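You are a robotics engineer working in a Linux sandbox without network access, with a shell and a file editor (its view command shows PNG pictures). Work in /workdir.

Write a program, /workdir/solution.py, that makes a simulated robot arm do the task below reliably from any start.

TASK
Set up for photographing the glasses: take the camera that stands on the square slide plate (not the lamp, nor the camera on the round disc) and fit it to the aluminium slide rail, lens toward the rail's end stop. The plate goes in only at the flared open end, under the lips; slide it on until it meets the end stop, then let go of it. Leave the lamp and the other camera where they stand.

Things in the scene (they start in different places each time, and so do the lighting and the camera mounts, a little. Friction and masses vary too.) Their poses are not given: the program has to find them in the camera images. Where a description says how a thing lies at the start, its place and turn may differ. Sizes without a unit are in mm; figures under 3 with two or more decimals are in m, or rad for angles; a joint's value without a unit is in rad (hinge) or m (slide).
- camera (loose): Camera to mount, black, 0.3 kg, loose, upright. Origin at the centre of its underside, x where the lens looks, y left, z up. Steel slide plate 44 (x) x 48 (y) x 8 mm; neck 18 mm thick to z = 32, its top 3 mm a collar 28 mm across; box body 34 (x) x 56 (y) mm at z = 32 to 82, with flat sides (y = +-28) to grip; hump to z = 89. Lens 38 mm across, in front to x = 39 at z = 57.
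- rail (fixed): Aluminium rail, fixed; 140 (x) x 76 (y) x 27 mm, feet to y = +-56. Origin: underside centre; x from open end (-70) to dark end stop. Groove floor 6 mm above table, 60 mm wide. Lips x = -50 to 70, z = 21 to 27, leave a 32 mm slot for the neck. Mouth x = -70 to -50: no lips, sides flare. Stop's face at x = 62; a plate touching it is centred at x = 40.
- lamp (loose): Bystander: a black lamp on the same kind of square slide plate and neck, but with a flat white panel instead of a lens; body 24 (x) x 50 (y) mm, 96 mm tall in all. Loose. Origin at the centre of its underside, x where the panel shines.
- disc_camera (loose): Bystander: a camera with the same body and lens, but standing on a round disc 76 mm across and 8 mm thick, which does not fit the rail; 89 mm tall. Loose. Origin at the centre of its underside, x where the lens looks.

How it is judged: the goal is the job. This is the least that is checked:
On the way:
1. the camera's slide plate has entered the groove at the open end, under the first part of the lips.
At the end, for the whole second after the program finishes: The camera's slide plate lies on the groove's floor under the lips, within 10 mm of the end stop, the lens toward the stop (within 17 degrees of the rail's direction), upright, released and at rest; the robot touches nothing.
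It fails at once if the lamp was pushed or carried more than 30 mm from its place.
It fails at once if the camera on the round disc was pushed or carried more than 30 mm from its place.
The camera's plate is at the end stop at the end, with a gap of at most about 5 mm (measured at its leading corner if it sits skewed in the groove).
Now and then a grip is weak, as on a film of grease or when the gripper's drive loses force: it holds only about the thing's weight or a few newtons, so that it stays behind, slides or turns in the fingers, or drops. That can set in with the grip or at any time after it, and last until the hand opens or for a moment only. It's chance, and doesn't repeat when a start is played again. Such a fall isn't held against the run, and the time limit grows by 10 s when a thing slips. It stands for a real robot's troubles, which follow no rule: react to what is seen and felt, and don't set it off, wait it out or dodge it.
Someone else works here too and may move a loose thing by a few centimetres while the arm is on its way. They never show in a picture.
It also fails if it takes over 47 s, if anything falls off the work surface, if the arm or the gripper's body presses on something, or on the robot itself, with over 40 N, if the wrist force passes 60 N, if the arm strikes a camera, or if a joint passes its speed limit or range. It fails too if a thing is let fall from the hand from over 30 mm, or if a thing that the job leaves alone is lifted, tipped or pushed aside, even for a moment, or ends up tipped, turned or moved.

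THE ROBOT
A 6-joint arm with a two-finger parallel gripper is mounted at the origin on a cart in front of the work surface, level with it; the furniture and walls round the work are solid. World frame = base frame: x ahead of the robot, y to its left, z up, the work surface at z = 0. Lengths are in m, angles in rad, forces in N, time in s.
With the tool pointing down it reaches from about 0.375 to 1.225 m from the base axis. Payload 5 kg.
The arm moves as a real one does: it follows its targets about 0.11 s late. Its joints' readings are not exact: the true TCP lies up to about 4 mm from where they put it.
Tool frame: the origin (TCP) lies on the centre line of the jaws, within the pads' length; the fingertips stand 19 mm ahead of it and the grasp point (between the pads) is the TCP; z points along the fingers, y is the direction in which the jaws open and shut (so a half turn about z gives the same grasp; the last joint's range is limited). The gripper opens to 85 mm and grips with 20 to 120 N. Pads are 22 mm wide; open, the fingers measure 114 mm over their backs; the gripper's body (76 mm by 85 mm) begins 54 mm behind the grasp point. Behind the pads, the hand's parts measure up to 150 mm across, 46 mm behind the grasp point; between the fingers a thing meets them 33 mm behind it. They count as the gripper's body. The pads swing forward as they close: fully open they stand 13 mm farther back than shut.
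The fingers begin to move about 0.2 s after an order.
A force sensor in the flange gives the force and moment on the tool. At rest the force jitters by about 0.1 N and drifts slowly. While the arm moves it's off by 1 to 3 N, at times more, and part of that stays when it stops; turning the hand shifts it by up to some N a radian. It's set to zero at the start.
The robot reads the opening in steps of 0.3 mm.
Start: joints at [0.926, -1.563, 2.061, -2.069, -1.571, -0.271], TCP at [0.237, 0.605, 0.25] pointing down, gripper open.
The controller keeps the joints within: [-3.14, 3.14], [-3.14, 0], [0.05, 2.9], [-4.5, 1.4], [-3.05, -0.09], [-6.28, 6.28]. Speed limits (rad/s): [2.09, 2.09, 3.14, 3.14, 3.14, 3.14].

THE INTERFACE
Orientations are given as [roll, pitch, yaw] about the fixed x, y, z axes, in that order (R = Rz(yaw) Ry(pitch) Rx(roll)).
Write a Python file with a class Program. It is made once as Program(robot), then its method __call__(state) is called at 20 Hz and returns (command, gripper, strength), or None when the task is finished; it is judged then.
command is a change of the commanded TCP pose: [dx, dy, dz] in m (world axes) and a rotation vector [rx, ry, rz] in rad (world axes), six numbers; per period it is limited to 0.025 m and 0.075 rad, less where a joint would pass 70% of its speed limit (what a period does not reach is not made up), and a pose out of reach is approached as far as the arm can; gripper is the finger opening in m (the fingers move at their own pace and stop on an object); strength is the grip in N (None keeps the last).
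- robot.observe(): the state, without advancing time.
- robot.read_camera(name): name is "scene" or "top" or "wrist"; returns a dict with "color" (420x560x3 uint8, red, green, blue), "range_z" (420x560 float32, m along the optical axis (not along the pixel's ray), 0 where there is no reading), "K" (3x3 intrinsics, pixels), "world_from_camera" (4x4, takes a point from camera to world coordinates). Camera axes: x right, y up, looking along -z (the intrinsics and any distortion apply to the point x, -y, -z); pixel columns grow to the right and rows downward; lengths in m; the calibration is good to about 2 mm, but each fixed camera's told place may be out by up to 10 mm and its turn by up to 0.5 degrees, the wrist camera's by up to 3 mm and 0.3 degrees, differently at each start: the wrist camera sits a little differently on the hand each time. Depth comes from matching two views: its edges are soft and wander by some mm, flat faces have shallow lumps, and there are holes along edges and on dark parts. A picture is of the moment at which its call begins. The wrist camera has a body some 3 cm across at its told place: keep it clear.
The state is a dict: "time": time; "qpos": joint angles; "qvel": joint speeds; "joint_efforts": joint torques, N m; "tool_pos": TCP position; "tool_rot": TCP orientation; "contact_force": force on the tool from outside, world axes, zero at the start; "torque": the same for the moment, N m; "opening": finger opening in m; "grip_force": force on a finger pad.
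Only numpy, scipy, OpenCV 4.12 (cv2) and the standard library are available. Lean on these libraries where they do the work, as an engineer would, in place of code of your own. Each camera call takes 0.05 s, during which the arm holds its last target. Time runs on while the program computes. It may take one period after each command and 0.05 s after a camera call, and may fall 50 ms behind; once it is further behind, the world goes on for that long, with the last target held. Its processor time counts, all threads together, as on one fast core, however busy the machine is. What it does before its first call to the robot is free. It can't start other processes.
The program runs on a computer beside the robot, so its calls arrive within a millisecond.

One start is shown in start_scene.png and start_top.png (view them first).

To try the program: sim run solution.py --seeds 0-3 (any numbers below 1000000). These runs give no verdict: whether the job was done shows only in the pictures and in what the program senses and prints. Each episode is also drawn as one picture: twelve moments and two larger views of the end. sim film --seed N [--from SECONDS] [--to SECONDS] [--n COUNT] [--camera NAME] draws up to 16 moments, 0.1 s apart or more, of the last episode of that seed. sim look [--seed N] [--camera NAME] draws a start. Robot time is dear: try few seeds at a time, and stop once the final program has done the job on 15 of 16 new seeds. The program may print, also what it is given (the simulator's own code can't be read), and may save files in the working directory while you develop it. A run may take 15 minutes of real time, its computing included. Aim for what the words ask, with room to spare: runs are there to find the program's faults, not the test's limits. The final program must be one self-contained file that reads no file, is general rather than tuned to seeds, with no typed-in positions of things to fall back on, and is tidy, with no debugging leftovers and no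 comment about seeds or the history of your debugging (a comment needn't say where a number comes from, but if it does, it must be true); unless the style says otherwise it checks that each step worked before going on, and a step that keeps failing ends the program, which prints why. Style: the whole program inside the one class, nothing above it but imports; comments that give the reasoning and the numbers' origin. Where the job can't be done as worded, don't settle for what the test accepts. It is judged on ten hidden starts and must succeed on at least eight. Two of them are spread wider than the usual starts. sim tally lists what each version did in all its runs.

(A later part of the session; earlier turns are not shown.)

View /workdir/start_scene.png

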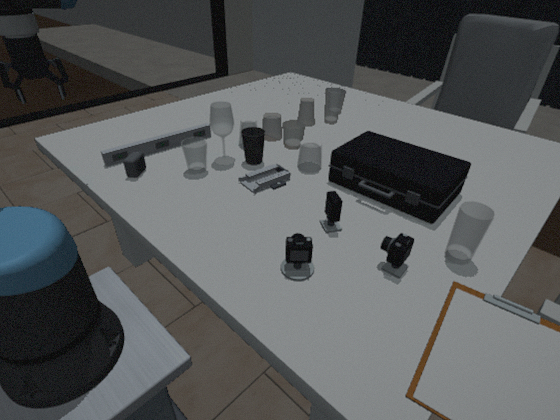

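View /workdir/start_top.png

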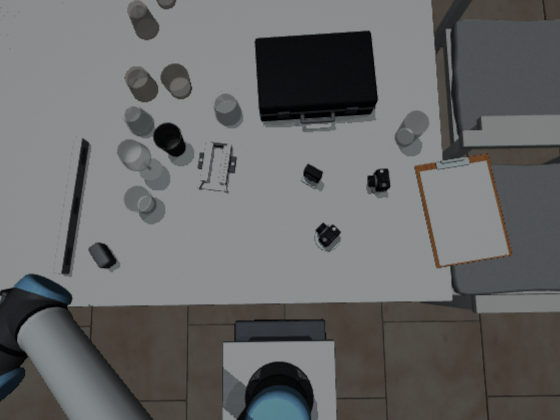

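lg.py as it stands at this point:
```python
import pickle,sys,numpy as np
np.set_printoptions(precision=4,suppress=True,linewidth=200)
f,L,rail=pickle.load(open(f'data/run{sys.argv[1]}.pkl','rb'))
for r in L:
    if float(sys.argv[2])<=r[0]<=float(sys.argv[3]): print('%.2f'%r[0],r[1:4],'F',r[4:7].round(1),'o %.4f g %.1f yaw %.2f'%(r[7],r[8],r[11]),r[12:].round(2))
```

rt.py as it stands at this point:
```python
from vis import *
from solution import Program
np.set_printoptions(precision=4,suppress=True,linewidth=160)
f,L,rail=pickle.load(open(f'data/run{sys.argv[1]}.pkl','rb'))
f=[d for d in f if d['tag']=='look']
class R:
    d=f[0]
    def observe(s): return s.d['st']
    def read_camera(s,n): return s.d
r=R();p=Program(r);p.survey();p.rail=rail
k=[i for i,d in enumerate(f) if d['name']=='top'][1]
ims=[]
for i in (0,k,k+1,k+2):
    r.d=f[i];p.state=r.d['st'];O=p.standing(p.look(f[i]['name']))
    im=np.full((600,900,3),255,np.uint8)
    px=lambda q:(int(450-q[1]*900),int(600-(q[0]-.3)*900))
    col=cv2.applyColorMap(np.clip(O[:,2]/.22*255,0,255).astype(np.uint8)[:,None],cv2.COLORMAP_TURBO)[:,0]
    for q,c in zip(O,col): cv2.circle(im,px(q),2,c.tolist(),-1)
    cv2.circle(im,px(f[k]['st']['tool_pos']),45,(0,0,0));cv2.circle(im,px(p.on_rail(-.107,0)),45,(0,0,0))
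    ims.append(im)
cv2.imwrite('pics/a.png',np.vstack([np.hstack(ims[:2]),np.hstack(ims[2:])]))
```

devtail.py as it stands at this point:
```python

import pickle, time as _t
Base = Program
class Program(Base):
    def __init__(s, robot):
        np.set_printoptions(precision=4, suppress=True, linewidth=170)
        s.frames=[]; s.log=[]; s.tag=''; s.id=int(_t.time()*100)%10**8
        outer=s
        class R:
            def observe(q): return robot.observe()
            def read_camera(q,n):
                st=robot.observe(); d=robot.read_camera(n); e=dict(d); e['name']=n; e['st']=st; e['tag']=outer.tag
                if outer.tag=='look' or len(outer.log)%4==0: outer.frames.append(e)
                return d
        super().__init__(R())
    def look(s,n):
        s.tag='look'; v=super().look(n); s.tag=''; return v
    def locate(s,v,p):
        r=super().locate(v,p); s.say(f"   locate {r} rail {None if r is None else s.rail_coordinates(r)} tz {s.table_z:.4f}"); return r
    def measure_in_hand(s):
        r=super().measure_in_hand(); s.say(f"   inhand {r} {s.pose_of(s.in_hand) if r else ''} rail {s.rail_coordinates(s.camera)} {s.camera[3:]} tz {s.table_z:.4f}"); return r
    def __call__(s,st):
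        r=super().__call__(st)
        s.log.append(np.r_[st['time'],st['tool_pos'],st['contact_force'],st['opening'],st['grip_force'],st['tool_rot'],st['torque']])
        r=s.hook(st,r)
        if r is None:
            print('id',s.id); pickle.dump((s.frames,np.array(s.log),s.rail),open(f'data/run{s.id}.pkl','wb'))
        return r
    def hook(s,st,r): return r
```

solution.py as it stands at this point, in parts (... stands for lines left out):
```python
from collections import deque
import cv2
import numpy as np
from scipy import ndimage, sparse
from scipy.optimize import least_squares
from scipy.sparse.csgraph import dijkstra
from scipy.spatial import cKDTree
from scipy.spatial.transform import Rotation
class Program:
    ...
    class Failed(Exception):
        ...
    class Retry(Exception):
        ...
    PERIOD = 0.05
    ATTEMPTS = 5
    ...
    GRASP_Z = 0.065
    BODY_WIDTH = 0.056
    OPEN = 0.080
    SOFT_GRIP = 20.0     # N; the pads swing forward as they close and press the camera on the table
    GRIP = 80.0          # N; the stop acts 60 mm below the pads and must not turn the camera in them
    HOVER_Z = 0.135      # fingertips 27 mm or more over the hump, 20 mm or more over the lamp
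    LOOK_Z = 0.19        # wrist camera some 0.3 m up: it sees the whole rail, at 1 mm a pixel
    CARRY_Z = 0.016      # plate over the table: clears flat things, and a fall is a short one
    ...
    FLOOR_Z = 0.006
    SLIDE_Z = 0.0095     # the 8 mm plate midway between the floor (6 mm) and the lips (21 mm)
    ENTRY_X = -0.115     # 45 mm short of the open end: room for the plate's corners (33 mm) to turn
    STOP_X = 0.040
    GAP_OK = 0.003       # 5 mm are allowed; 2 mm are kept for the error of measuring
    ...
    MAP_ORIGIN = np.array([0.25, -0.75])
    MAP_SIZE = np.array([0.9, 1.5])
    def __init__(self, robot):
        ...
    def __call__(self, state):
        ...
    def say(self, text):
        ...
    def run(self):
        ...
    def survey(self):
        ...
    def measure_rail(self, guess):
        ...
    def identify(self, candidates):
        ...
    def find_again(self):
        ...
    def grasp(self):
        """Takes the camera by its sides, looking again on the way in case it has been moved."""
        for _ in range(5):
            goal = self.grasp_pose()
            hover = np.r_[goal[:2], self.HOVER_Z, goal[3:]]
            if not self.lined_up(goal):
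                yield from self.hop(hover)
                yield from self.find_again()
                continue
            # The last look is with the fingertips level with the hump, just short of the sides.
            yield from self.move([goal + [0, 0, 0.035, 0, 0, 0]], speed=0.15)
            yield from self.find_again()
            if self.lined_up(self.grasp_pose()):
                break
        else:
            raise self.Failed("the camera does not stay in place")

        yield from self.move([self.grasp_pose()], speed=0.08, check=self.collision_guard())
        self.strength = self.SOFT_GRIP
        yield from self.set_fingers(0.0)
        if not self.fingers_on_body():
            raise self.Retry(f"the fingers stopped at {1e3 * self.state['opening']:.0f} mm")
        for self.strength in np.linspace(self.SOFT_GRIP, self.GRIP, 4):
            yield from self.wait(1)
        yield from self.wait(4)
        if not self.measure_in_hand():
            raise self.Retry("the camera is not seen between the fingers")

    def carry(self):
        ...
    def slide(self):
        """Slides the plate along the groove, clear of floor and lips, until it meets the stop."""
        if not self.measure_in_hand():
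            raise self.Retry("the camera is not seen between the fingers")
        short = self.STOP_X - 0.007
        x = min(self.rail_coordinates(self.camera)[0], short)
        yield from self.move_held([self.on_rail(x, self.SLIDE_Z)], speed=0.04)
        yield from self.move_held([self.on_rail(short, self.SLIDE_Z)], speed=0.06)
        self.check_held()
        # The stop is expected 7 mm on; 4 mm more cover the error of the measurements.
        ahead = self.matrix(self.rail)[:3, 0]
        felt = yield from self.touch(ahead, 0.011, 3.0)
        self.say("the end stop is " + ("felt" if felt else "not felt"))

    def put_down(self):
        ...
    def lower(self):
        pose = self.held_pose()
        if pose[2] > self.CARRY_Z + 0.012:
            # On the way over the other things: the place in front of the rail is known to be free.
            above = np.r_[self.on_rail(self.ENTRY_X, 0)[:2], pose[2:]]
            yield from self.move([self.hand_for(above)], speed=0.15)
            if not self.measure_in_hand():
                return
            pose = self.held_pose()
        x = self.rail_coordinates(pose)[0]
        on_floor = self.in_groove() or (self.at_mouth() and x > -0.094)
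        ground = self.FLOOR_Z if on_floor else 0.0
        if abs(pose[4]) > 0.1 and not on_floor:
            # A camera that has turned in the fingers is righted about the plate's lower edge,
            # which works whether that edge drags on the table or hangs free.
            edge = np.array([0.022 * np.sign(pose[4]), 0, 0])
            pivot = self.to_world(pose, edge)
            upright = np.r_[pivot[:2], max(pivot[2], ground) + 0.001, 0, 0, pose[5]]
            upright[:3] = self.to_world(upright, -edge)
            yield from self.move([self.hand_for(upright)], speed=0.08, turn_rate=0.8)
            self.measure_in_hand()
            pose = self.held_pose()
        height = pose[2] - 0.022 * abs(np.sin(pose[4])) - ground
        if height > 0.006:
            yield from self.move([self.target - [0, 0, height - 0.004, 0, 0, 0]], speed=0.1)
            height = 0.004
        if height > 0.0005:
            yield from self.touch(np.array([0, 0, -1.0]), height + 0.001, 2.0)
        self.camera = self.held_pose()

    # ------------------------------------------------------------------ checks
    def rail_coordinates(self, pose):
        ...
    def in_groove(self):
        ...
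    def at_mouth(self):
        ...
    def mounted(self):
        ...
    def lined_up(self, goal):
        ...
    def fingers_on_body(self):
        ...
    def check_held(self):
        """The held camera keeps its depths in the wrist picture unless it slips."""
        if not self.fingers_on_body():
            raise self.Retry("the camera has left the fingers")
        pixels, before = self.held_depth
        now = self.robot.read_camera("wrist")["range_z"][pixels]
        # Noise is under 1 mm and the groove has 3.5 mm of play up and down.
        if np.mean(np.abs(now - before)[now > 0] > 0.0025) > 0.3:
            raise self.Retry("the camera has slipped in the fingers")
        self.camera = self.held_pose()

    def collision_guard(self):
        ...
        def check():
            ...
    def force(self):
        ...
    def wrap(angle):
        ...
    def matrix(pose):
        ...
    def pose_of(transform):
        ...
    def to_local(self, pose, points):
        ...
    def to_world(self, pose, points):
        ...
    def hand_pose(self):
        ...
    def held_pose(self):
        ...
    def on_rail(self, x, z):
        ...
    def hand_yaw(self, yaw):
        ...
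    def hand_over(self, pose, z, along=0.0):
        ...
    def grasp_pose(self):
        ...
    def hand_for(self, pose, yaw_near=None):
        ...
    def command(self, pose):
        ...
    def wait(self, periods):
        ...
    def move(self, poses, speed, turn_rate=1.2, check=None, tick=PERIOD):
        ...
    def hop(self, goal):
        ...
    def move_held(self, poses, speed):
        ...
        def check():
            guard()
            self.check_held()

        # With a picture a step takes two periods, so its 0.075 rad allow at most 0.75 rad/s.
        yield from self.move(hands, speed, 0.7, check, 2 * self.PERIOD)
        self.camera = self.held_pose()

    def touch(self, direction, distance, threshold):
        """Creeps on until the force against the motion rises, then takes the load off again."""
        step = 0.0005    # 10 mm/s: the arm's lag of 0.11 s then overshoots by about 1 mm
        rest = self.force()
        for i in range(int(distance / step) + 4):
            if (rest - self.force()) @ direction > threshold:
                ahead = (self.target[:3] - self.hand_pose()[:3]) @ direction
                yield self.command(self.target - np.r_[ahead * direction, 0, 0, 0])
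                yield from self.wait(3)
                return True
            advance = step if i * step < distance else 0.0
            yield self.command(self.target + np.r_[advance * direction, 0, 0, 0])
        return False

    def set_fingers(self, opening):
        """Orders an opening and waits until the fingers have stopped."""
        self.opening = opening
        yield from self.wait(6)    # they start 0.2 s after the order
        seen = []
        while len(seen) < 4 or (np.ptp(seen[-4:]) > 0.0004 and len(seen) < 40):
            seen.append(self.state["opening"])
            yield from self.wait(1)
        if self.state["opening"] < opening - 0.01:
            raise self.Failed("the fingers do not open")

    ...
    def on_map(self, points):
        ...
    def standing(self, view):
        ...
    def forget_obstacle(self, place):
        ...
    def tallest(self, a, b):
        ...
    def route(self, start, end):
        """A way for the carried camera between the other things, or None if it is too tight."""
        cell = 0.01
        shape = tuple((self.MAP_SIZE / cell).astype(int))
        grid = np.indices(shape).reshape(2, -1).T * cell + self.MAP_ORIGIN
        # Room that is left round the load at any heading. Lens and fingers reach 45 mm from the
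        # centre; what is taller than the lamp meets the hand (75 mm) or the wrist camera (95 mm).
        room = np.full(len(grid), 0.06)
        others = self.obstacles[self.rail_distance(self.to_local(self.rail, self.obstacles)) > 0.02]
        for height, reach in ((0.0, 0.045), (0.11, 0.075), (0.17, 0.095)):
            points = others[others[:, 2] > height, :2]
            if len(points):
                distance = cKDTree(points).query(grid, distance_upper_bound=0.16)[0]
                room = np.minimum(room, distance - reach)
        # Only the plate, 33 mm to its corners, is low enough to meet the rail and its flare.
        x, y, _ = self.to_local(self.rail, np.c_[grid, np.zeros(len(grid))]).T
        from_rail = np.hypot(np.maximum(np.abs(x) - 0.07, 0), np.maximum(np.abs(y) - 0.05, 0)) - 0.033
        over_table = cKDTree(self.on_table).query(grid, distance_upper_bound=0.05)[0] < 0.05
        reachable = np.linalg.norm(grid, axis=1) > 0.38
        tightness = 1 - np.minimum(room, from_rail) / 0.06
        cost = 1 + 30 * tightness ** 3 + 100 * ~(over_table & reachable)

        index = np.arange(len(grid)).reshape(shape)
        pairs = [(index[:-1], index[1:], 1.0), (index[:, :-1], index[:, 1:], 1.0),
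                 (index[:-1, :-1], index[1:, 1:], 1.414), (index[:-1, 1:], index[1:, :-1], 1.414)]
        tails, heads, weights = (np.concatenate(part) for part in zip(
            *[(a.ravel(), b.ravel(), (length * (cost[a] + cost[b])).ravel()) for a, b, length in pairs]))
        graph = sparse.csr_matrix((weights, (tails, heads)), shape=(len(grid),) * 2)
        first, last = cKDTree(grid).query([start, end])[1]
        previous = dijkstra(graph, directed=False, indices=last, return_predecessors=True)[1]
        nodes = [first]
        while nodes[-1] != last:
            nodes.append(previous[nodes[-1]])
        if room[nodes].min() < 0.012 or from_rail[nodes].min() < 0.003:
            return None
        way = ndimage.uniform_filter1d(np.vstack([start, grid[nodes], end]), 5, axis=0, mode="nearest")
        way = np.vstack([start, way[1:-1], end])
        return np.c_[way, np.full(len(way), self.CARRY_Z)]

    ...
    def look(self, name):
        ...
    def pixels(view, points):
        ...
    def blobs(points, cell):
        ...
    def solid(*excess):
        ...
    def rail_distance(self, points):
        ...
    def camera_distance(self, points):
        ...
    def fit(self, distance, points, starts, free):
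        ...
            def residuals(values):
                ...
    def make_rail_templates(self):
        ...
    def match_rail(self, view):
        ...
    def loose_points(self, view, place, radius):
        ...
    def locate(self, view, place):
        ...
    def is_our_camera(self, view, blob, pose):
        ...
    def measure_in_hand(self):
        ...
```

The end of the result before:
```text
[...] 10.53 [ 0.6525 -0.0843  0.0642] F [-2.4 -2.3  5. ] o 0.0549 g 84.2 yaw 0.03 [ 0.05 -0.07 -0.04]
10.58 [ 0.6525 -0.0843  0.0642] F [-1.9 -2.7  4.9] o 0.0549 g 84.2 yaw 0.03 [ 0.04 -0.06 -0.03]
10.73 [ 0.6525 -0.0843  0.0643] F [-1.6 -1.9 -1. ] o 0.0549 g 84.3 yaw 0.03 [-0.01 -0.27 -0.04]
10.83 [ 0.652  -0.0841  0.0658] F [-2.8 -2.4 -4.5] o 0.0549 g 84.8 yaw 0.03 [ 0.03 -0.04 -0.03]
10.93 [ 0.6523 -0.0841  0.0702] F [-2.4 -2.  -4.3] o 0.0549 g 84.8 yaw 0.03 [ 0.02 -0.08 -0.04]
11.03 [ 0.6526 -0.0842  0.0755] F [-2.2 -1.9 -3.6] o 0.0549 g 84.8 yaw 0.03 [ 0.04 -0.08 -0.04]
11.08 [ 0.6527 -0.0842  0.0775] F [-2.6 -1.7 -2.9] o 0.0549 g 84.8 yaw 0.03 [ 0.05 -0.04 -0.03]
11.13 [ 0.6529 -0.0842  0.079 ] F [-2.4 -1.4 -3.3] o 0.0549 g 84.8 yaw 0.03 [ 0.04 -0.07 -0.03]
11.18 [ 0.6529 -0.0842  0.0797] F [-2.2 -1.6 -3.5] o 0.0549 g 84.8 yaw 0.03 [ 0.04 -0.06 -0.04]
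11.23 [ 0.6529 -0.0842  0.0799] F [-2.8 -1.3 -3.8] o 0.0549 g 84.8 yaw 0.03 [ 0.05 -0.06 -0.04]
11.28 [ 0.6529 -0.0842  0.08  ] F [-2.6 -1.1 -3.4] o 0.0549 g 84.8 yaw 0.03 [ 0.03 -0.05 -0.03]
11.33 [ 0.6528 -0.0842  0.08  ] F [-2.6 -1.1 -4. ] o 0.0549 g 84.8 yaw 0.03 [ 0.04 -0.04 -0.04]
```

```bash
cd /workdir; python3 lg.py 21445667 11.4 23 | cut -c1-110 | awk 'NR%2==0 || $1>20.9 || ($1>16 && $1<17.3)'; python3 rt.py 21445667
```

View /workdir/pics/a.png

```text
11.73 [ 0.6501 -0.08    0.0801] F [-1.1 -4.1 -3.7] o 0.0549 g 84.8 yaw 0.05 [-0.44 -0.18 -0.04]
11.93 [ 0.6419 -0.0583  0.0801] F [-2.  -3.8 -2.5] o 0.0549 g 84.8 yaw 0.15 [-0.27  0.05 -0.04]
12.13 [ 0.6397 -0.0327  0.0801] F [-1.2 -3.6 -5.1] o 0.0549 g 84.9 yaw 0.26 [-0.26 -0.   -0.03]
12.33 [ 0.6396 -0.0067  0.0801] F [-0.8 -3.6 -3.3] o 0.0549 g 84.9 yaw 0.38 [-0.26 -0.01 -0.03]
12.53 [0.6395 0.0192 0.0801] F [-1.3 -4.3 -4.8] o 0.0549 g 84.9 yaw 0.49 [-0.25 -0.01 -0.04]
12.73 [0.6395 0.0452 0.0801] F [ 0.2 -3.8 -3.2] o 0.0549 g 84.9 yaw 0.60 [-0.25 -0.   -0.03]
12.93 [0.6394 0.0712 0.0801] F [-1.1 -3.5 -3.4] o 0.0549 g 84.9 yaw 0.72 [-0.25 -0.01 -0.03]
13.13 [0.6394 0.0971 0.0801] F [-0.3 -2.5 -3.3] o 0.0549 g 84.9 yaw 0.83 [-0.26 -0.05 -0.03]
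13.33 [0.6358 0.1226 0.0801] F [ 0.9 -2.1 -4.4] o 0.0549 g 84.9 yaw 0.94 [-0.19 -0.19 -0.02]
13.53 [0.6232 0.1449 0.0801] F [ 1.3 -1.  -4. ] o 0.0549 g 84.9 yaw 1.06 [-0.15 -0.19 -0.01]
13.73 [0.6055 0.1639 0.0801] F [ 1.1 -2.  -4.1] o 0.0549 g 84.9 yaw 1.17 [-0.18 -0.15 -0.01]
13.93 [0.5871 0.1823 0.0801] F [ 2.  -1.4 -3.8] o 0.0549 g 84.9 yaw 1.28 [-0.19 -0.14  0.  ]
14.13 [0.5684 0.2002 0.0801] F [ 2.7 -0.4 -3. ] o 0.0549 g 84.9 yaw 1.39 [-0.12 -0.2   0.01]
14.33 [0.5472 0.2151 0.0801] F [ 2.6  0.9 -4.5] o 0.0549 g 84.9 yaw 1.51 [-0.08 -0.19  0.  ]
14.53 [0.5234 0.2248 0.0801] F [ 0.9  0.1 -5.7] o 0.0549 g 84.9 yaw 1.62 [-0.02 -0.2   0.01]
14.73 [0.4979 0.2293 0.0801] F [ 1.6  1.6 -3.1] o 0.0549 g 84.9 yaw 1.73 [ 0.05 -0.18  0.02]
14.93 [0.472  0.2298 0.0801] F [ 1.   1.5 -4.7] o 0.0549 g 84.9 yaw 1.85 [ 0.01 -0.17  0.02]
15.13 [0.446  0.2298 0.0801] F [ 1.9  1.9 -2.8] o 0.0549 g 84.9 yaw 1.96 [-0.   -0.18  0.02]
15.33 [0.42   0.2297 0.0801] F [ 1.   2.9 -2.9] o 0.0549 g 84.9 yaw 2.07 [-0.   -0.16  0.02]
15.53 [0.3941 0.2295 0.0802] F [ 0.9  2.5 -4.9] o 0.0549 g 84.9 yaw 2.19 [ 0.14 -0.15  0.03]
15.73 [0.3694 0.2227 0.0802] F [ 1.4  5.  -2.7] o 0.0549 g 84.9 yaw 2.30 [ 0.27 -0.05  0.03]
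15.93 [0.3503 0.2062 0.0802] F [ 1.   5.9 -3.3] o 0.0549 g 84.9 yaw 2.41 [0.35 0.08 0.03]
16.03 [0.3443 0.195  0.0802] F [-1.2  4.3 -3.2] o 0.0549 g 84.9 yaw 2.47 [0.36 0.22 0.04]
16.13 [0.3424 0.1826 0.0802] F [-2.8  5.6 -4.2] o 0.0549 g 84.9 yaw 2.52 [0.3  0.25 0.04]
16.23 [0.3443 0.1701 0.0802] F [-0.7  4.1 -2.7] o 0.0549 g 84.9 yaw 2.58 [0.28 0.2  0.04]
16.33 [0.3484 0.158  0.0802] F [-0.3  5.6 -2.3] o 0.0549 g 84.9 yaw 2.64 [0.3  0.07 0.05]
16.43 [0.3521 0.1455 0.0802] F [-0.6  5.6 -3.6] o 0.0549 g 84.9 yaw 2.69 [ 0.32 -0.05  0.05]
16.53 [0.3534 0.1327 0.0802] F [-0.8  4.8 -3.4] o 0.0549 g 84.9 yaw 2.75 [ 0.29 -0.09  0.05]
16.63 [0.3523 0.1203 0.0802] F [-1.7  4.3 -3.6] o 0.0549 g 84.9 yaw 2.80 [-0.02 -0.03  0.04]
16.68 [0.3513 0.1156 0.0802] F [-2.6  2.3 -4.3] o 0.0549 g 84.9 yaw 2.83 [-0.25  0.05  0.04]
16.73 [0.3504 0.1125 0.0802] F [-2.1  1.9 -3.3] o 0.0549 g 84.9 yaw 2.84 [-0.21  0.09  0.04]
16.78 [0.35   0.111  0.0802] F [-2.1  2.5 -3.8] o 0.0549 g 84.9 yaw 2.85 [-0.1   0.05  0.04]
16.83 [0.3498 0.1103 0.0802] F [-1.1  3.5 -3.3] o 0.0549 g 84.9 yaw 2.85 [-0.05  0.04  0.04]
16.88 [0.3497 0.1101 0.0802] F [-1.5  3.3 -3.2] o 0.0549 g 84.9 yaw 2.85 [-0.02  0.03  0.04]
16.93 [0.3497 0.11   0.0802] F [-1.6  3.4 -3.4] o 0.0549 g 84.9 yaw 2.85 [-0.01  0.03  0.04]
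16.98 [0.3497 0.1099 0.0802] F [-1.4  3.9 -3.8] o 0.0549 g 84.9 yaw 2.85 [-0.    0.02  0.03]
17.13 [0.3497 0.1099 0.08  ] F [-1.4  3.6 -3.3] o 0.0549 g 84.9 yaw 2.85 [-0.01  0.04  0.04]
17.23 [0.3498 0.1101 0.0788] F [-1.4  4.  -2.8] o 0.0549 g 84.9 yaw 2.85 [-0.02  0.05  0.04]
17.38 [0.3502 0.1105 0.075 ] F [-1.6  4.1 -3.5] o 0.0549 g 84.8 yaw 2.85 [ 0.   -0.02  0.03]
17.48 [0.3503 0.1107 0.0737] F [-1.1  3.6 -3.9] o 0.0549 g 84.8 yaw 2.85 [-0.01 -0.01  0.04]
17.58 [0.3504 0.1107 0.0735] F [-1.3  3.2 -3.2] o 0.0549 g 84.8 yaw 2.85 [-0.01 -0.01  0.04]
17.78 [0.3526 0.1101 0.0735] F [-3.3  3.9 -3.5] o 0.0549 g 84.8 yaw 2.85 [0.05 0.17 0.04]
17.98 [0.3627 0.1071 0.0735] F [-2.6  4.2 -2.8] o 0.0549 g 84.8 yaw 2.85 [0.02 0.07 0.04]
18.18 [0.3739 0.1037 0.0735] F [-1.4  3.3 -3.1] o 0.0549 g 84.8 yaw 2.85 [0.02 0.07 0.05]
18.38 [0.3851 0.1004 0.0735] F [-1.5  3.1 -3. ] o 0.0549 g 84.8 yaw 2.85 [0.02 0.07 0.05]
18.58 [0.3963 0.097  0.0735] F [-2.3  4.4 -3.4] o 0.0549 g 84.8 yaw 2.85 [0.02 0.06 0.05]
18.78 [0.4076 0.0937 0.0735] F [-1.5  4.6 -3.1] o 0.0549 g 84.8 yaw 2.85 [0.02 0.06 0.04]
18.98 [0.4188 0.0904 0.0735] F [-2.5  4.5 -4. ] o 0.0549 g 84.8 yaw 2.85 [0.02 0.06 0.05]
19.18 [0.43   0.087  0.0735] F [-2.3  3.9 -3.5] o 0.0549 g 84.8 yaw 2.85 [0.01 0.07 0.04]
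19.38 [0.4412 0.0837 0.0735] F [-1.8  3.7 -4.3] o 0.0549 g 84.8 yaw 2.85 [0.02 0.08 0.04]
19.58 [0.4524 0.0803 0.0735] F [-2.8  3.8 -3.5] o 0.0549 g 84.8 yaw 2.85 [0.02 0.06 0.05]
19.78 [0.4636 0.077  0.0735] F [-2.3  3.4 -3.1] o 0.0549 g 84.8 yaw 2.85 [0.03 0.06 0.04]
19.98 [0.4748 0.0736 0.0735] F [-2.4  3.5 -3.5] o 0.0549 g 84.8 yaw 2.85 [0.01 0.06 0.04]
20.18 [0.4859 0.0703 0.0736] F [-1.7  4.1 -3.2] o 0.0549 g 84.8 yaw 2.85 [-0.02 -0.07  0.05]
20.28 [0.4894 0.0693 0.0735] F [-1.2  3.3 -4.2] o 0.0549 g 84.8 yaw 2.85 [-0.04 -0.13  0.05]
20.38 [0.4904 0.069  0.0735] F [-2.   3.3 -3.6] o 0.0549 g 84.8 yaw 2.85 [-0.02 -0.04  0.05]
20.53 [0.4907 0.0689 0.0735] F [-1.7  3.7 -3.9] o 0.0549 g 84.8 yaw 2.85 [-0.    0.01  0.04]
20.63 [0.4915 0.0687 0.0735] F [-2.   4.1 -3.3] o 0.0549 g 84.8 yaw 2.85 [-0.01 -0.01  0.04]
20.73 [0.4924 0.0684 0.0735] F [-2.1  3.5 -4. ] o 0.0549 g 84.8 yaw 2.85 [-0.01 -0.02  0.04]
20.83 [0.4934 0.0681 0.0735] F [-1.9  3.4 -3.7] o 0.0549 g 84.8 yaw 2.85 [-0.01 -0.02  0.05]
20.93 [0.4943 0.0678 0.0735] F [-1.4  3.7 -3.5] o 0.0549 g 84.8 yaw 2.85 [-0.01 -0.03  0.04]
20.98 [0.4948 0.0677 0.0735] F [-1.5  3.3 -3.7] o 0.0549 g 84.8 yaw 2.85 [-0.01 -0.02  0.05]
21.03 [0.4953 0.0675 0.0735] F [-1.6  4.1 -3.6] o 0.0549 g 84.8 yaw 2.85 [-0.01 -0.02  0.05]
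21.08 [0.4957 0.0674 0.0735] F [-1.4  4.2 -3.6] o 0.0549 g 84.8 yaw 2.85 [-0.02 -0.02  0.04]
21.13 [0.4962 0.0673 0.0735] F [-2.   3.5 -3.5] o 0.0549 g 84.8 yaw 2.85 [-0.01 -0.02  0.05]
21.18 [0.4967 0.0671 0.0735] F [-2.6  3.9 -2.9] o 0.0549 g 84.8 yaw 2.85 [0.03 0.18 0.06]
21.23 [0.497  0.067  0.0733] F [-6.3  5.4 -2.9] o 0.0549 g 84.9 yaw 2.85 [0.38 1.34 0.08]
21.28 [0.4971 0.067  0.0732] F [-7.4  5.4 -2.8] o 0.0549 g 84.9 yaw 2.85 [0.54 1.8  0.07]
21.33 [0.4969 0.0671 0.0731] F [-4.   4.5 -3.5] o 0.0549 g 84.9 yaw 2.85 [0.2  0.68 0.06]
21.38 [0.4968 0.0671 0.0733] F [-2.5  4.  -3.8] o 0.0549 g 84.9 yaw 2.85 [0.07 0.27 0.05]
21.43 [0.4967 0.0671 0.0734] F [-2.1  3.9 -3.7] o 0.0549 g 84.9 yaw 2.85 [0.04 0.16 0.05]
21.48 [0.4967 0.0671 0.0734] F [-2.2  3.8 -3.5] o 0.0549 g 84.9 yaw 2.85 [0.03 0.13 0.05]
21.53 [0.4967 0.0671 0.0734] F [-1.9  3.8 -3.5] o 0.0549 g 84.9 yaw 2.85 [0.04 0.11 0.05]
21.58 [0.4967 0.0671 0.0734] F [-2.3  3.8 -3.7] o 0.0549 g 84.9 yaw 2.85 [0.04 0.11 0.05]
21.68 [0.4967 0.0671 0.0734] F [-2.3  3.7 -3. ] o 0.0549 g 84.9 yaw 2.85 [0.04 0.17 0.05]
21.73 [0.4967 0.0671 0.0732] F [-2.2  4.  -3.2] o 0.0549 g 84.9 yaw 2.85 [0.06 0.2  0.06]
21.78 [0.4967 0.0671 0.0729] F [-2.3  3.5 -3.3] o 0.0549 g 84.9 yaw 2.85 [0.04 0.18 0.05]
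21.83 [0.4967 0.0671 0.0724] F [-1.5  3.2 -3.7] o 0.0549 g 84.9 yaw 2.85 [0.03 0.16 0.05]
21.88 [0.4967 0.0671 0.072 ] F [-1.8  2.7 -2.7] o 0.0549 g 84.9 yaw 2.85 [0.04 0.14 0.05]
21.93 [0.4967 0.0671 0.0715] F [-1.7  3.1 -3.2] o 0.0549 g 84.9 yaw 2.85 [0.04 0.15 0.04]
21.98 [0.4967 0.0671 0.071 ] F [-1.6  3.  -3.3] o 0.0549 g 84.9 yaw 2.85 [0.04 0.14 0.05]
22.03 [0.4967 0.0671 0.0705] F [-1.5  3.3 -3. ] o 0.0549 g 84.9 yaw 2.85 [0.03 0.15 0.05]
22.08 [0.4969 0.0671 0.0702] F [-7.7  2.5 15.7] o 0.0549 g 87.1 yaw 2.85 [0.13 2.23 0.06]
22.13 [0.4971 0.067  0.0701] F [-21.2   3.6  38.2] o 0.0549 g 89.9 yaw 2.85 [ 0.67  6.03 -0.02]
22.18 [0.4971 0.067  0.0702] F [-14.    3.5  21.6] o 0.0549 g 88.1 yaw 2.85 [ 0.46  3.92 -0.01]
22.23 [0.497  0.067  0.0702] F [-8.5  2.9 12. ] o 0.0549 g 86.7 yaw 2.85 [0.23 2.41 0.02]
22.28 [0.4969 0.067  0.0702] F [-7.1  3.2  9.7] o 0.0549 g 86.3 yaw 2.85 [0.18 1.92 0.04]
22.33 [0.4969 0.0671 0.0702] F [-6.3  3.   8.7] o 0.0549 g 86.2 yaw 2.85 [0.17 1.79 0.04]
22.38 [0.4969 0.0671 0.0702] F [-5.9  3.2  9. ] o 0.0549 g 86.2 yaw 2.85 [0.17 1.76 0.05]
22.43 [0.4969 0.0671 0.0702] F [-6.4  2.9  8.8] o 0.0549 g 86.2 yaw 2.85 [0.17 1.76 0.05]
22.48 [0.4969 0.0671 0.0702] F [-6.1  3.1  8.5] o 0.0549 g 86.2 yaw 2.85 [0.17 1.77 0.05]
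22.53 [0.4968 0.0671 0.0701] F [-1.3  3.2 -0. ] o 0.0609 g 0.0 yaw 2.85 [-0.01 -0.02  0.04]
22.58 [0.497  0.0671 0.0702] F [-1.   3.3  0.3] o 0.0680 g 0.0 yaw 2.85 [-0.02 -0.03  0.04]
22.63 [0.497  0.0671 0.0702] F [-1.4  3.7  0.1] o 0.0748 g 0.0 yaw 2.85 [-0.02 -0.03  0.04]
22.68 [0.497  0.0671 0.0702] F [-1.5  3.6  0.4] o 0.0797 g 0.0 yaw 2.85 [-0.02 -0.02  0.04]
22.73 [0.497  0.067  0.0702] F [-1.5  3.7  0.4] o 0.0800 g 0.0 yaw 2.85 [-0.01 -0.02  0.03]
22.78 [0.497  0.0671 0.0702] F [-1.8  3.2  0.2] o 0.0800 g 0.0 yaw 2.85 [-0.01 -0.02  0.03]
22.83 [0.497  0.0671 0.0702] F [-1.6  3.5 -0.2] o 0.0800 g 0.0 yaw 2.85 [-0.02 -0.02  0.04]
22.88 [0.497  0.0671 0.0702] F [-1.1  3.2  0. ] o 0.0800 g 0.0 yaw 2.85 [-0.01 -0.02  0.04]
22.93 [0.497  0.0671 0.0702] F [-1.3  3.  -0.5] o 0.0800 g 0.0 yaw 2.85 [-0.01 -0.02  0.03]
22.98 [0.4969 0.0671 0.071 ] F [-1.6  3.5 -1.1] o 0.0800 g 0.0 yaw 2.85 [-0.02 -0.02  0.04]
```

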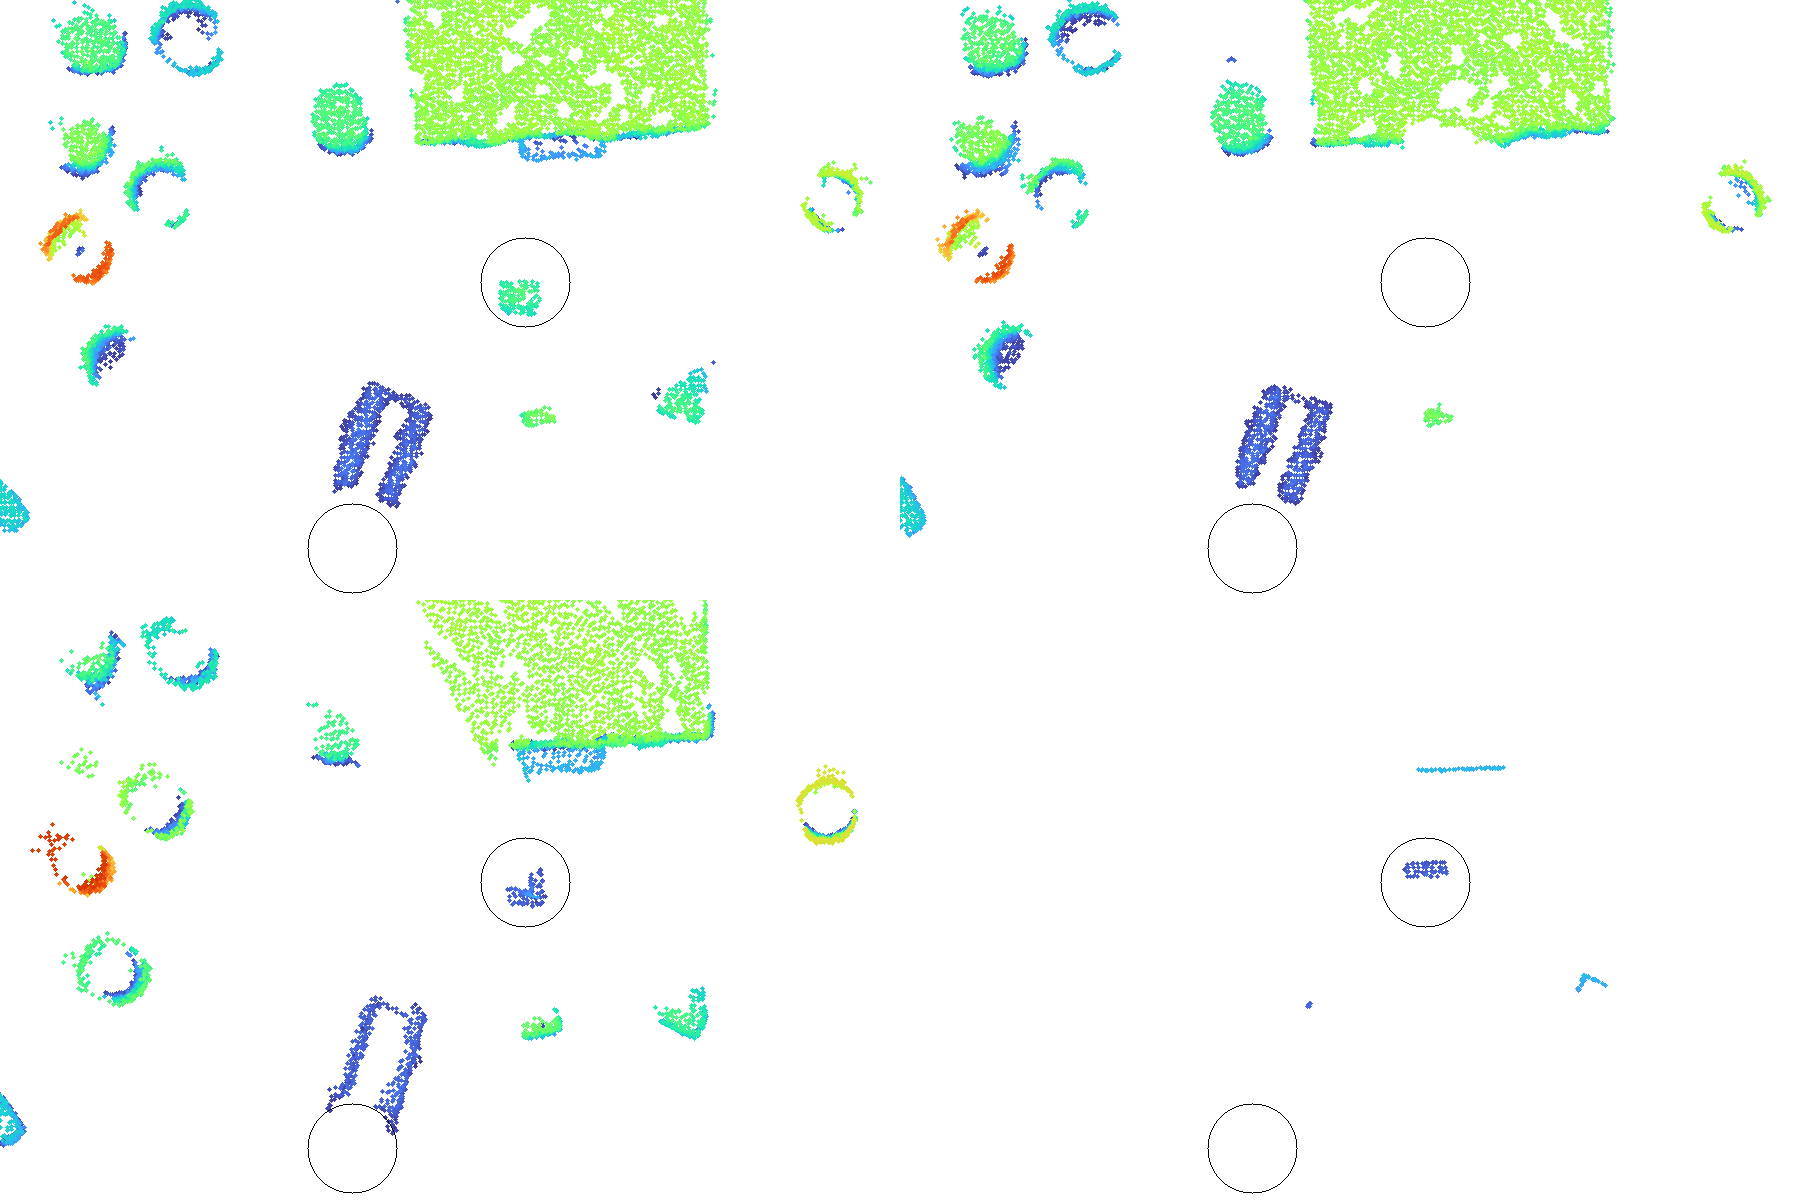

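```bash
cd /workdir; rm data/run2144*; cat > ed.py <<'E'
s=open('solution.py').read()
def rep(a,b):
    global s
    assert s.count(a)==1,(s.count(a),a)
    s=s.replace(a,b); open('solution.py','w').write(s)
def between(a,b,new):
    global s
    i=s.index(a); j=s.index(b,i); s=s[:i]+new+s[j:]; open('solution.py','w').write(s)
E
python3 - <<'E'
from ed import *
rep('''        for self.strength in np.linspace(self.SOFT_GRIP, self.GRIP, 4):
            yield from self.wait(1)
        yield from self.wait(4)
''','''        self.strength = self.GRIP
        # Rising 0.5 mm while the grip tightens keeps the pads' swing from loading the table.
        yield from self.move([self.target + [0, 0, 0.0005, 0, 0, 0]], speed=0.003)
''')
between("        height = pose[2] - 0.022","        self.camera = self.held_pose()\n\n    # ---",'''        height = pose[2] - 0.022 * abs(np.sin(pose[4])) - ground
        if height > 0.0005:
            # Downward the arm is stiff, some 50 N a millimetre: the last of the way is slow, and
            # with a soft grip that gives before the wrist is loaded much.
            self.strength = self.SOFT_GRIP
            down = np.array([0, 0, -1.0])
            if not (height > 0.003 and (yield from self.touch(down, height - 0.003, 0.02))):
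                yield from self.touch(down, min(height, 0.003) + 0.001, 0.004)
''')
rep("self.touch(ahead, 0.011, 3.0)","self.touch(ahead, 0.011, 0.01)")
between("    def touch(","    def set_fingers",'''    def touch(self, direction, distance, speed):
        """Creeps on until the force against the motion rises, then takes the load off again."""
        steps = int(distance / speed / self.PERIOD) + 1
        rest = self.force()
        for i in range(steps + 3):    # the arm arrives some periods after its target
            # 3 N is clear of the sensor's error at these speeds, which is under 1 N.
            if (rest - self.force()) @ direction > 3.0:
                lead = (self.target[:3] - self.hand_pose()[:3]) @ direction
                yield self.command(self.target - np.r_[lead * direction, 0, 0, 0])
                yield from self.wait(3)
                return True
            advance = distance / steps if i < steps else 0.0
            yield self.command(self.target + np.r_[advance * direction, 0, 0, 0])
        return False

''')
rep("            yield from self.move([self.hand_for(above)], speed=0.15)\n","""            yield from self.move([self.hand_for(above)], speed=0.15)
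            yield from self.move([self.target - [0, 0, above[2] - self.CARRY_Z - 0.01, 0, 0, 0]], speed=0.15)
""")
rep("np.linalg.norm(grid, axis=1) > 0.38","np.linalg.norm(grid, axis=1) > 0.375")
rep("        cost = 1 + 30 * tightness ** 3 + 100 * ~(over_table & reachable)","        blocked = (room < 0.012) | (from_rail < 0.003)\n        cost = 1 + 30 * tightness ** 3 + 30 * ~(over_table & reachable) + 1000 * blocked")
rep("if room[nodes].min() < 0.012 or from_rail[nodes].min() < 0.003:","if blocked[nodes].any():")
E
python3 - <<'E'
s=open('/workdir/devtail.py').read()
s=s.replace("s.id=int(_t.time()*100)%10**8","s.id=int(np.random.default_rng().integers(1e6))")
s=s.replace("if outer.tag=='look' or len(outer.log)%4==0: outer.frames.append(e)","if outer.tag=='look' and len(outer.frames)<32: outer.frames.append(e)")
s=s.replace("    def hook(s,st,r): return r\n","""    def hook(s,st,r): return r
    def route(s,a,b):
        r=super().route(a,b)
        if r is not None:
            o=s.obstacles[s.rail_distance(s.to_local(s.rail,s.obstacles))>.02]
            s.say(f"   route len {np.linalg.norm(np.diff(r,axis=0),axis=1).sum():.2f} clearance {cKDTree(o[:,:2]).query(r[:,:2])[0].min():.3f} rmin {np.linalg.norm(r[:,:2],axis=1).min():.3f}")
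        return r
""")
open('/workdir/devtail.py','w').write(s)
E
cat > inj.py <<'E'

Dev = Program
class Program(Dev):
    t0=None; over=False
    def hook(s,st,r):
        if r is None or s.over: return r
        if s.t0 is None and s.in_hand is not None and TRIGGER:
            s.t0=st['time']; s.say('   INJECT')
        if s.t0 is not None:
            if r[1]>.06 or st['time']>s.t0+DUR: s.over=True; return r
            return r[0],.0575,r[2]
        return r
E
mk(){ cat solution.py devtail.py > $1; sed "s/TRIGGER/$2/; s/DUR/$3/" inj.py >> $1; }
declare -f mk > mk.sh
mk i1.py "s.camera[2]>.012 and np.linalg.norm(s.camera[:2]-s.on_rail(-.115,0)[:2])<.15" 9
mk i2.py "abs(s.rail_coordinates(s.camera)[1])<.005 and -.105<s.rail_coordinates(s.camera)[0]<0" 9
sim run i1.py --seeds 3; sim run i2.py --seeds 6
```

```text
seed 3: ran (19.97 s, 0.78 s of it while the program computed)
  peaks (forces smoothed over 0.04 s; joint_speed as a share of its limit): {'wrist_N': 10.17, 'joint_speed': 0.56}; upsets: ['camera was moved 25 mm at 3.4 s']
  printed:
    [  2.7 s] rail at [0.593 0.113], heading 16 deg
    [  4.0 s]    locate None rail None tz 0.0025
    [  5.1 s]    locate [ 0.4877 -0.2015 -0.0004  0.0023  0.001   2.9038] rail [-0.1894 -0.2726 -0.0004] tz 0.0022
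    [  5.1 s] camera at [ 0.488 -0.201], heading 166 deg
    [  8.8 s]    locate [ 0.4888 -0.2029 -0.0003  0.0007  0.003   2.8935] rail [-0.1888 -0.2743 -0.0003] tz 0.0014
    [  9.6 s]    locate [ 0.4893 -0.203  -0.0003  0.0013  0.0097  2.883 ] rail [-0.1883 -0.2745 -0.0003] tz 0.0013
    [ 11.5 s]    inhand True [ 0.0006  0.0012  0.0656 -3.1404 -0.0104  3.134 ] rail [-0.1889 -0.2754 -0.0004] [0.0013 0.0105 2.8905] tz 0.0012
    [ 12.4 s] no way round the other things: going over them
    [ 15.3 s]    INJECT
    [ 15.6 s] trying again: the camera has slipped in the fingers
    [ 15.9 s]    inhand False  rail [-0.1494 -0.1245  0.1245] [ 0.0006 -0.0001  1.4711] tz 0.0018
    [ 17.0 s]    locate None rail None tz 0.0017
    [ 17.8 s]    locate None rail None tz 0.0017
    [ 18.7 s]    locate None rail None tz 0.0018
    [ 18.7 s] giving up: the camera is lost or has fallen over
    id 320928
seed 3 drawn, picture: /workdir/pics/film_7_3.png
1 run
seed 6: ran (35.75 s, 0.5 s of it while the program computed)
  peaks (forces smoothed over 0.04 s; joint_speed as a share of its limit): {'wrist_N': 13.92, 'joint_speed': 0.58}
  printed:
    [  2.4 s] rail at [0.48  0.139], heading 3 deg
    [  4.1 s]    locate [ 0.6735 -0.2451 -0.0001  0.0029 -0.003   1.903 ] rail [ 0.1761 -0.3927 -0.0001] tz 0.0024
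    [  4.2 s] camera at [ 0.674 -0.245], heading 109 deg
    [  8.5 s]    locate [ 0.6725 -0.2469 -0.0001  0.0005 -0.0004  1.9063] rail [ 0.175  -0.3945 -0.0001] tz 0.0016
    [  9.3 s]    locate [ 0.6729 -0.2472 -0.0001  0.0008  0.0064  1.9055] rail [ 0.1754 -0.3948 -0.0001] tz 0.0016
    [ 11.2 s]    inhand True [ 0.0005  0.0009  0.0655 -3.1408 -0.0064  3.1386] rail [ 0.1746 -0.3951 -0.0002] [0.0008 0.0065 1.9085] tz 0.0017
    [ 12.1 s]    route len 0.92 clearance 0.095 rmin 0.378
    [ 19.6 s]    inhand True [-0.0019  0.0009  0.0643 -3.1408  0.005   3.1395] rail [-0.1128  0.0001  0.0162] [ 0.0001 -0.0108  0.0482] tz 0.0025
    [ 20.5 s]    INJECT
    [ 20.8 s] trying again: the camera has slipped in the fingers
    [ 21.0 s]    inhand True [-0.0034  0.0002  0.0697 -3.1406  0.1937 -3.0973] rail [-0.0794 -0.0008  0.0041] [ 0.     -0.1886 -0.0002] tz 0.0025
    [ 22.5 s]    locate [ 0.4008  0.1352  0.0042  0.0068 -0.1873 -0.0063] rail [-0.0788 -0.0002  0.0042] tz 0.0025
    [ 23.1 s]    locate [ 0.4009  0.1351  0.0042  0.0094 -0.189  -0.0103] rail [-0.0787 -0.0004  0.0042] tz 0.0024
    [ 23.9 s]    locate [ 0.4006  0.135   0.0041  0.0059 -0.1897 -0.0122] rail [-0.0791 -0.0004  0.0041] tz 0.0025
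    [ 25.9 s]    inhand True [-0.0118  0.001   0.0644 -3.1357  0.1885  3.1377] rail [-0.0794  0.0002  0.0041] [ 0.0059 -0.1885 -0.0083] tz 0.0025
    [ 27.2 s]    inhand True [-0.0117  0.0011  0.0645 -3.1355  0.1876  3.139 ] rail [-0.1152  0.0001  0.0091] [0.0001 0.0013 0.0447] tz 0.0027
    [ 31.4 s] the end stop is felt
    [ 31.6 s]    inhand True [-0.0116  0.001   0.0645 -3.1367  0.1856  3.1323] rail [ 0.0397 -0.0001  0.0092] [0.0001 0.0027 0.0526] tz 0.0027
    [ 34.5 s]    locate [ 0.5195  0.1403  0.0059 -0.0034  0.0005  0.0494] rail [ 0.04   -0.0006  0.0059] tz 0.0026
    [ 34.5 s] gap to the stop 0.0 mm, skew 0.2 deg
    [ 34.5 s] done: the camera stands at the end stop
    id 418445
seed 6 drawn, picture: /workdir/pics/film_8_6.png
1 run
```

View /workdir/pics/film_7_3.png

```bash
cd /workdir; python3 rt.py 320928
```

View /workdir/pics/a.png

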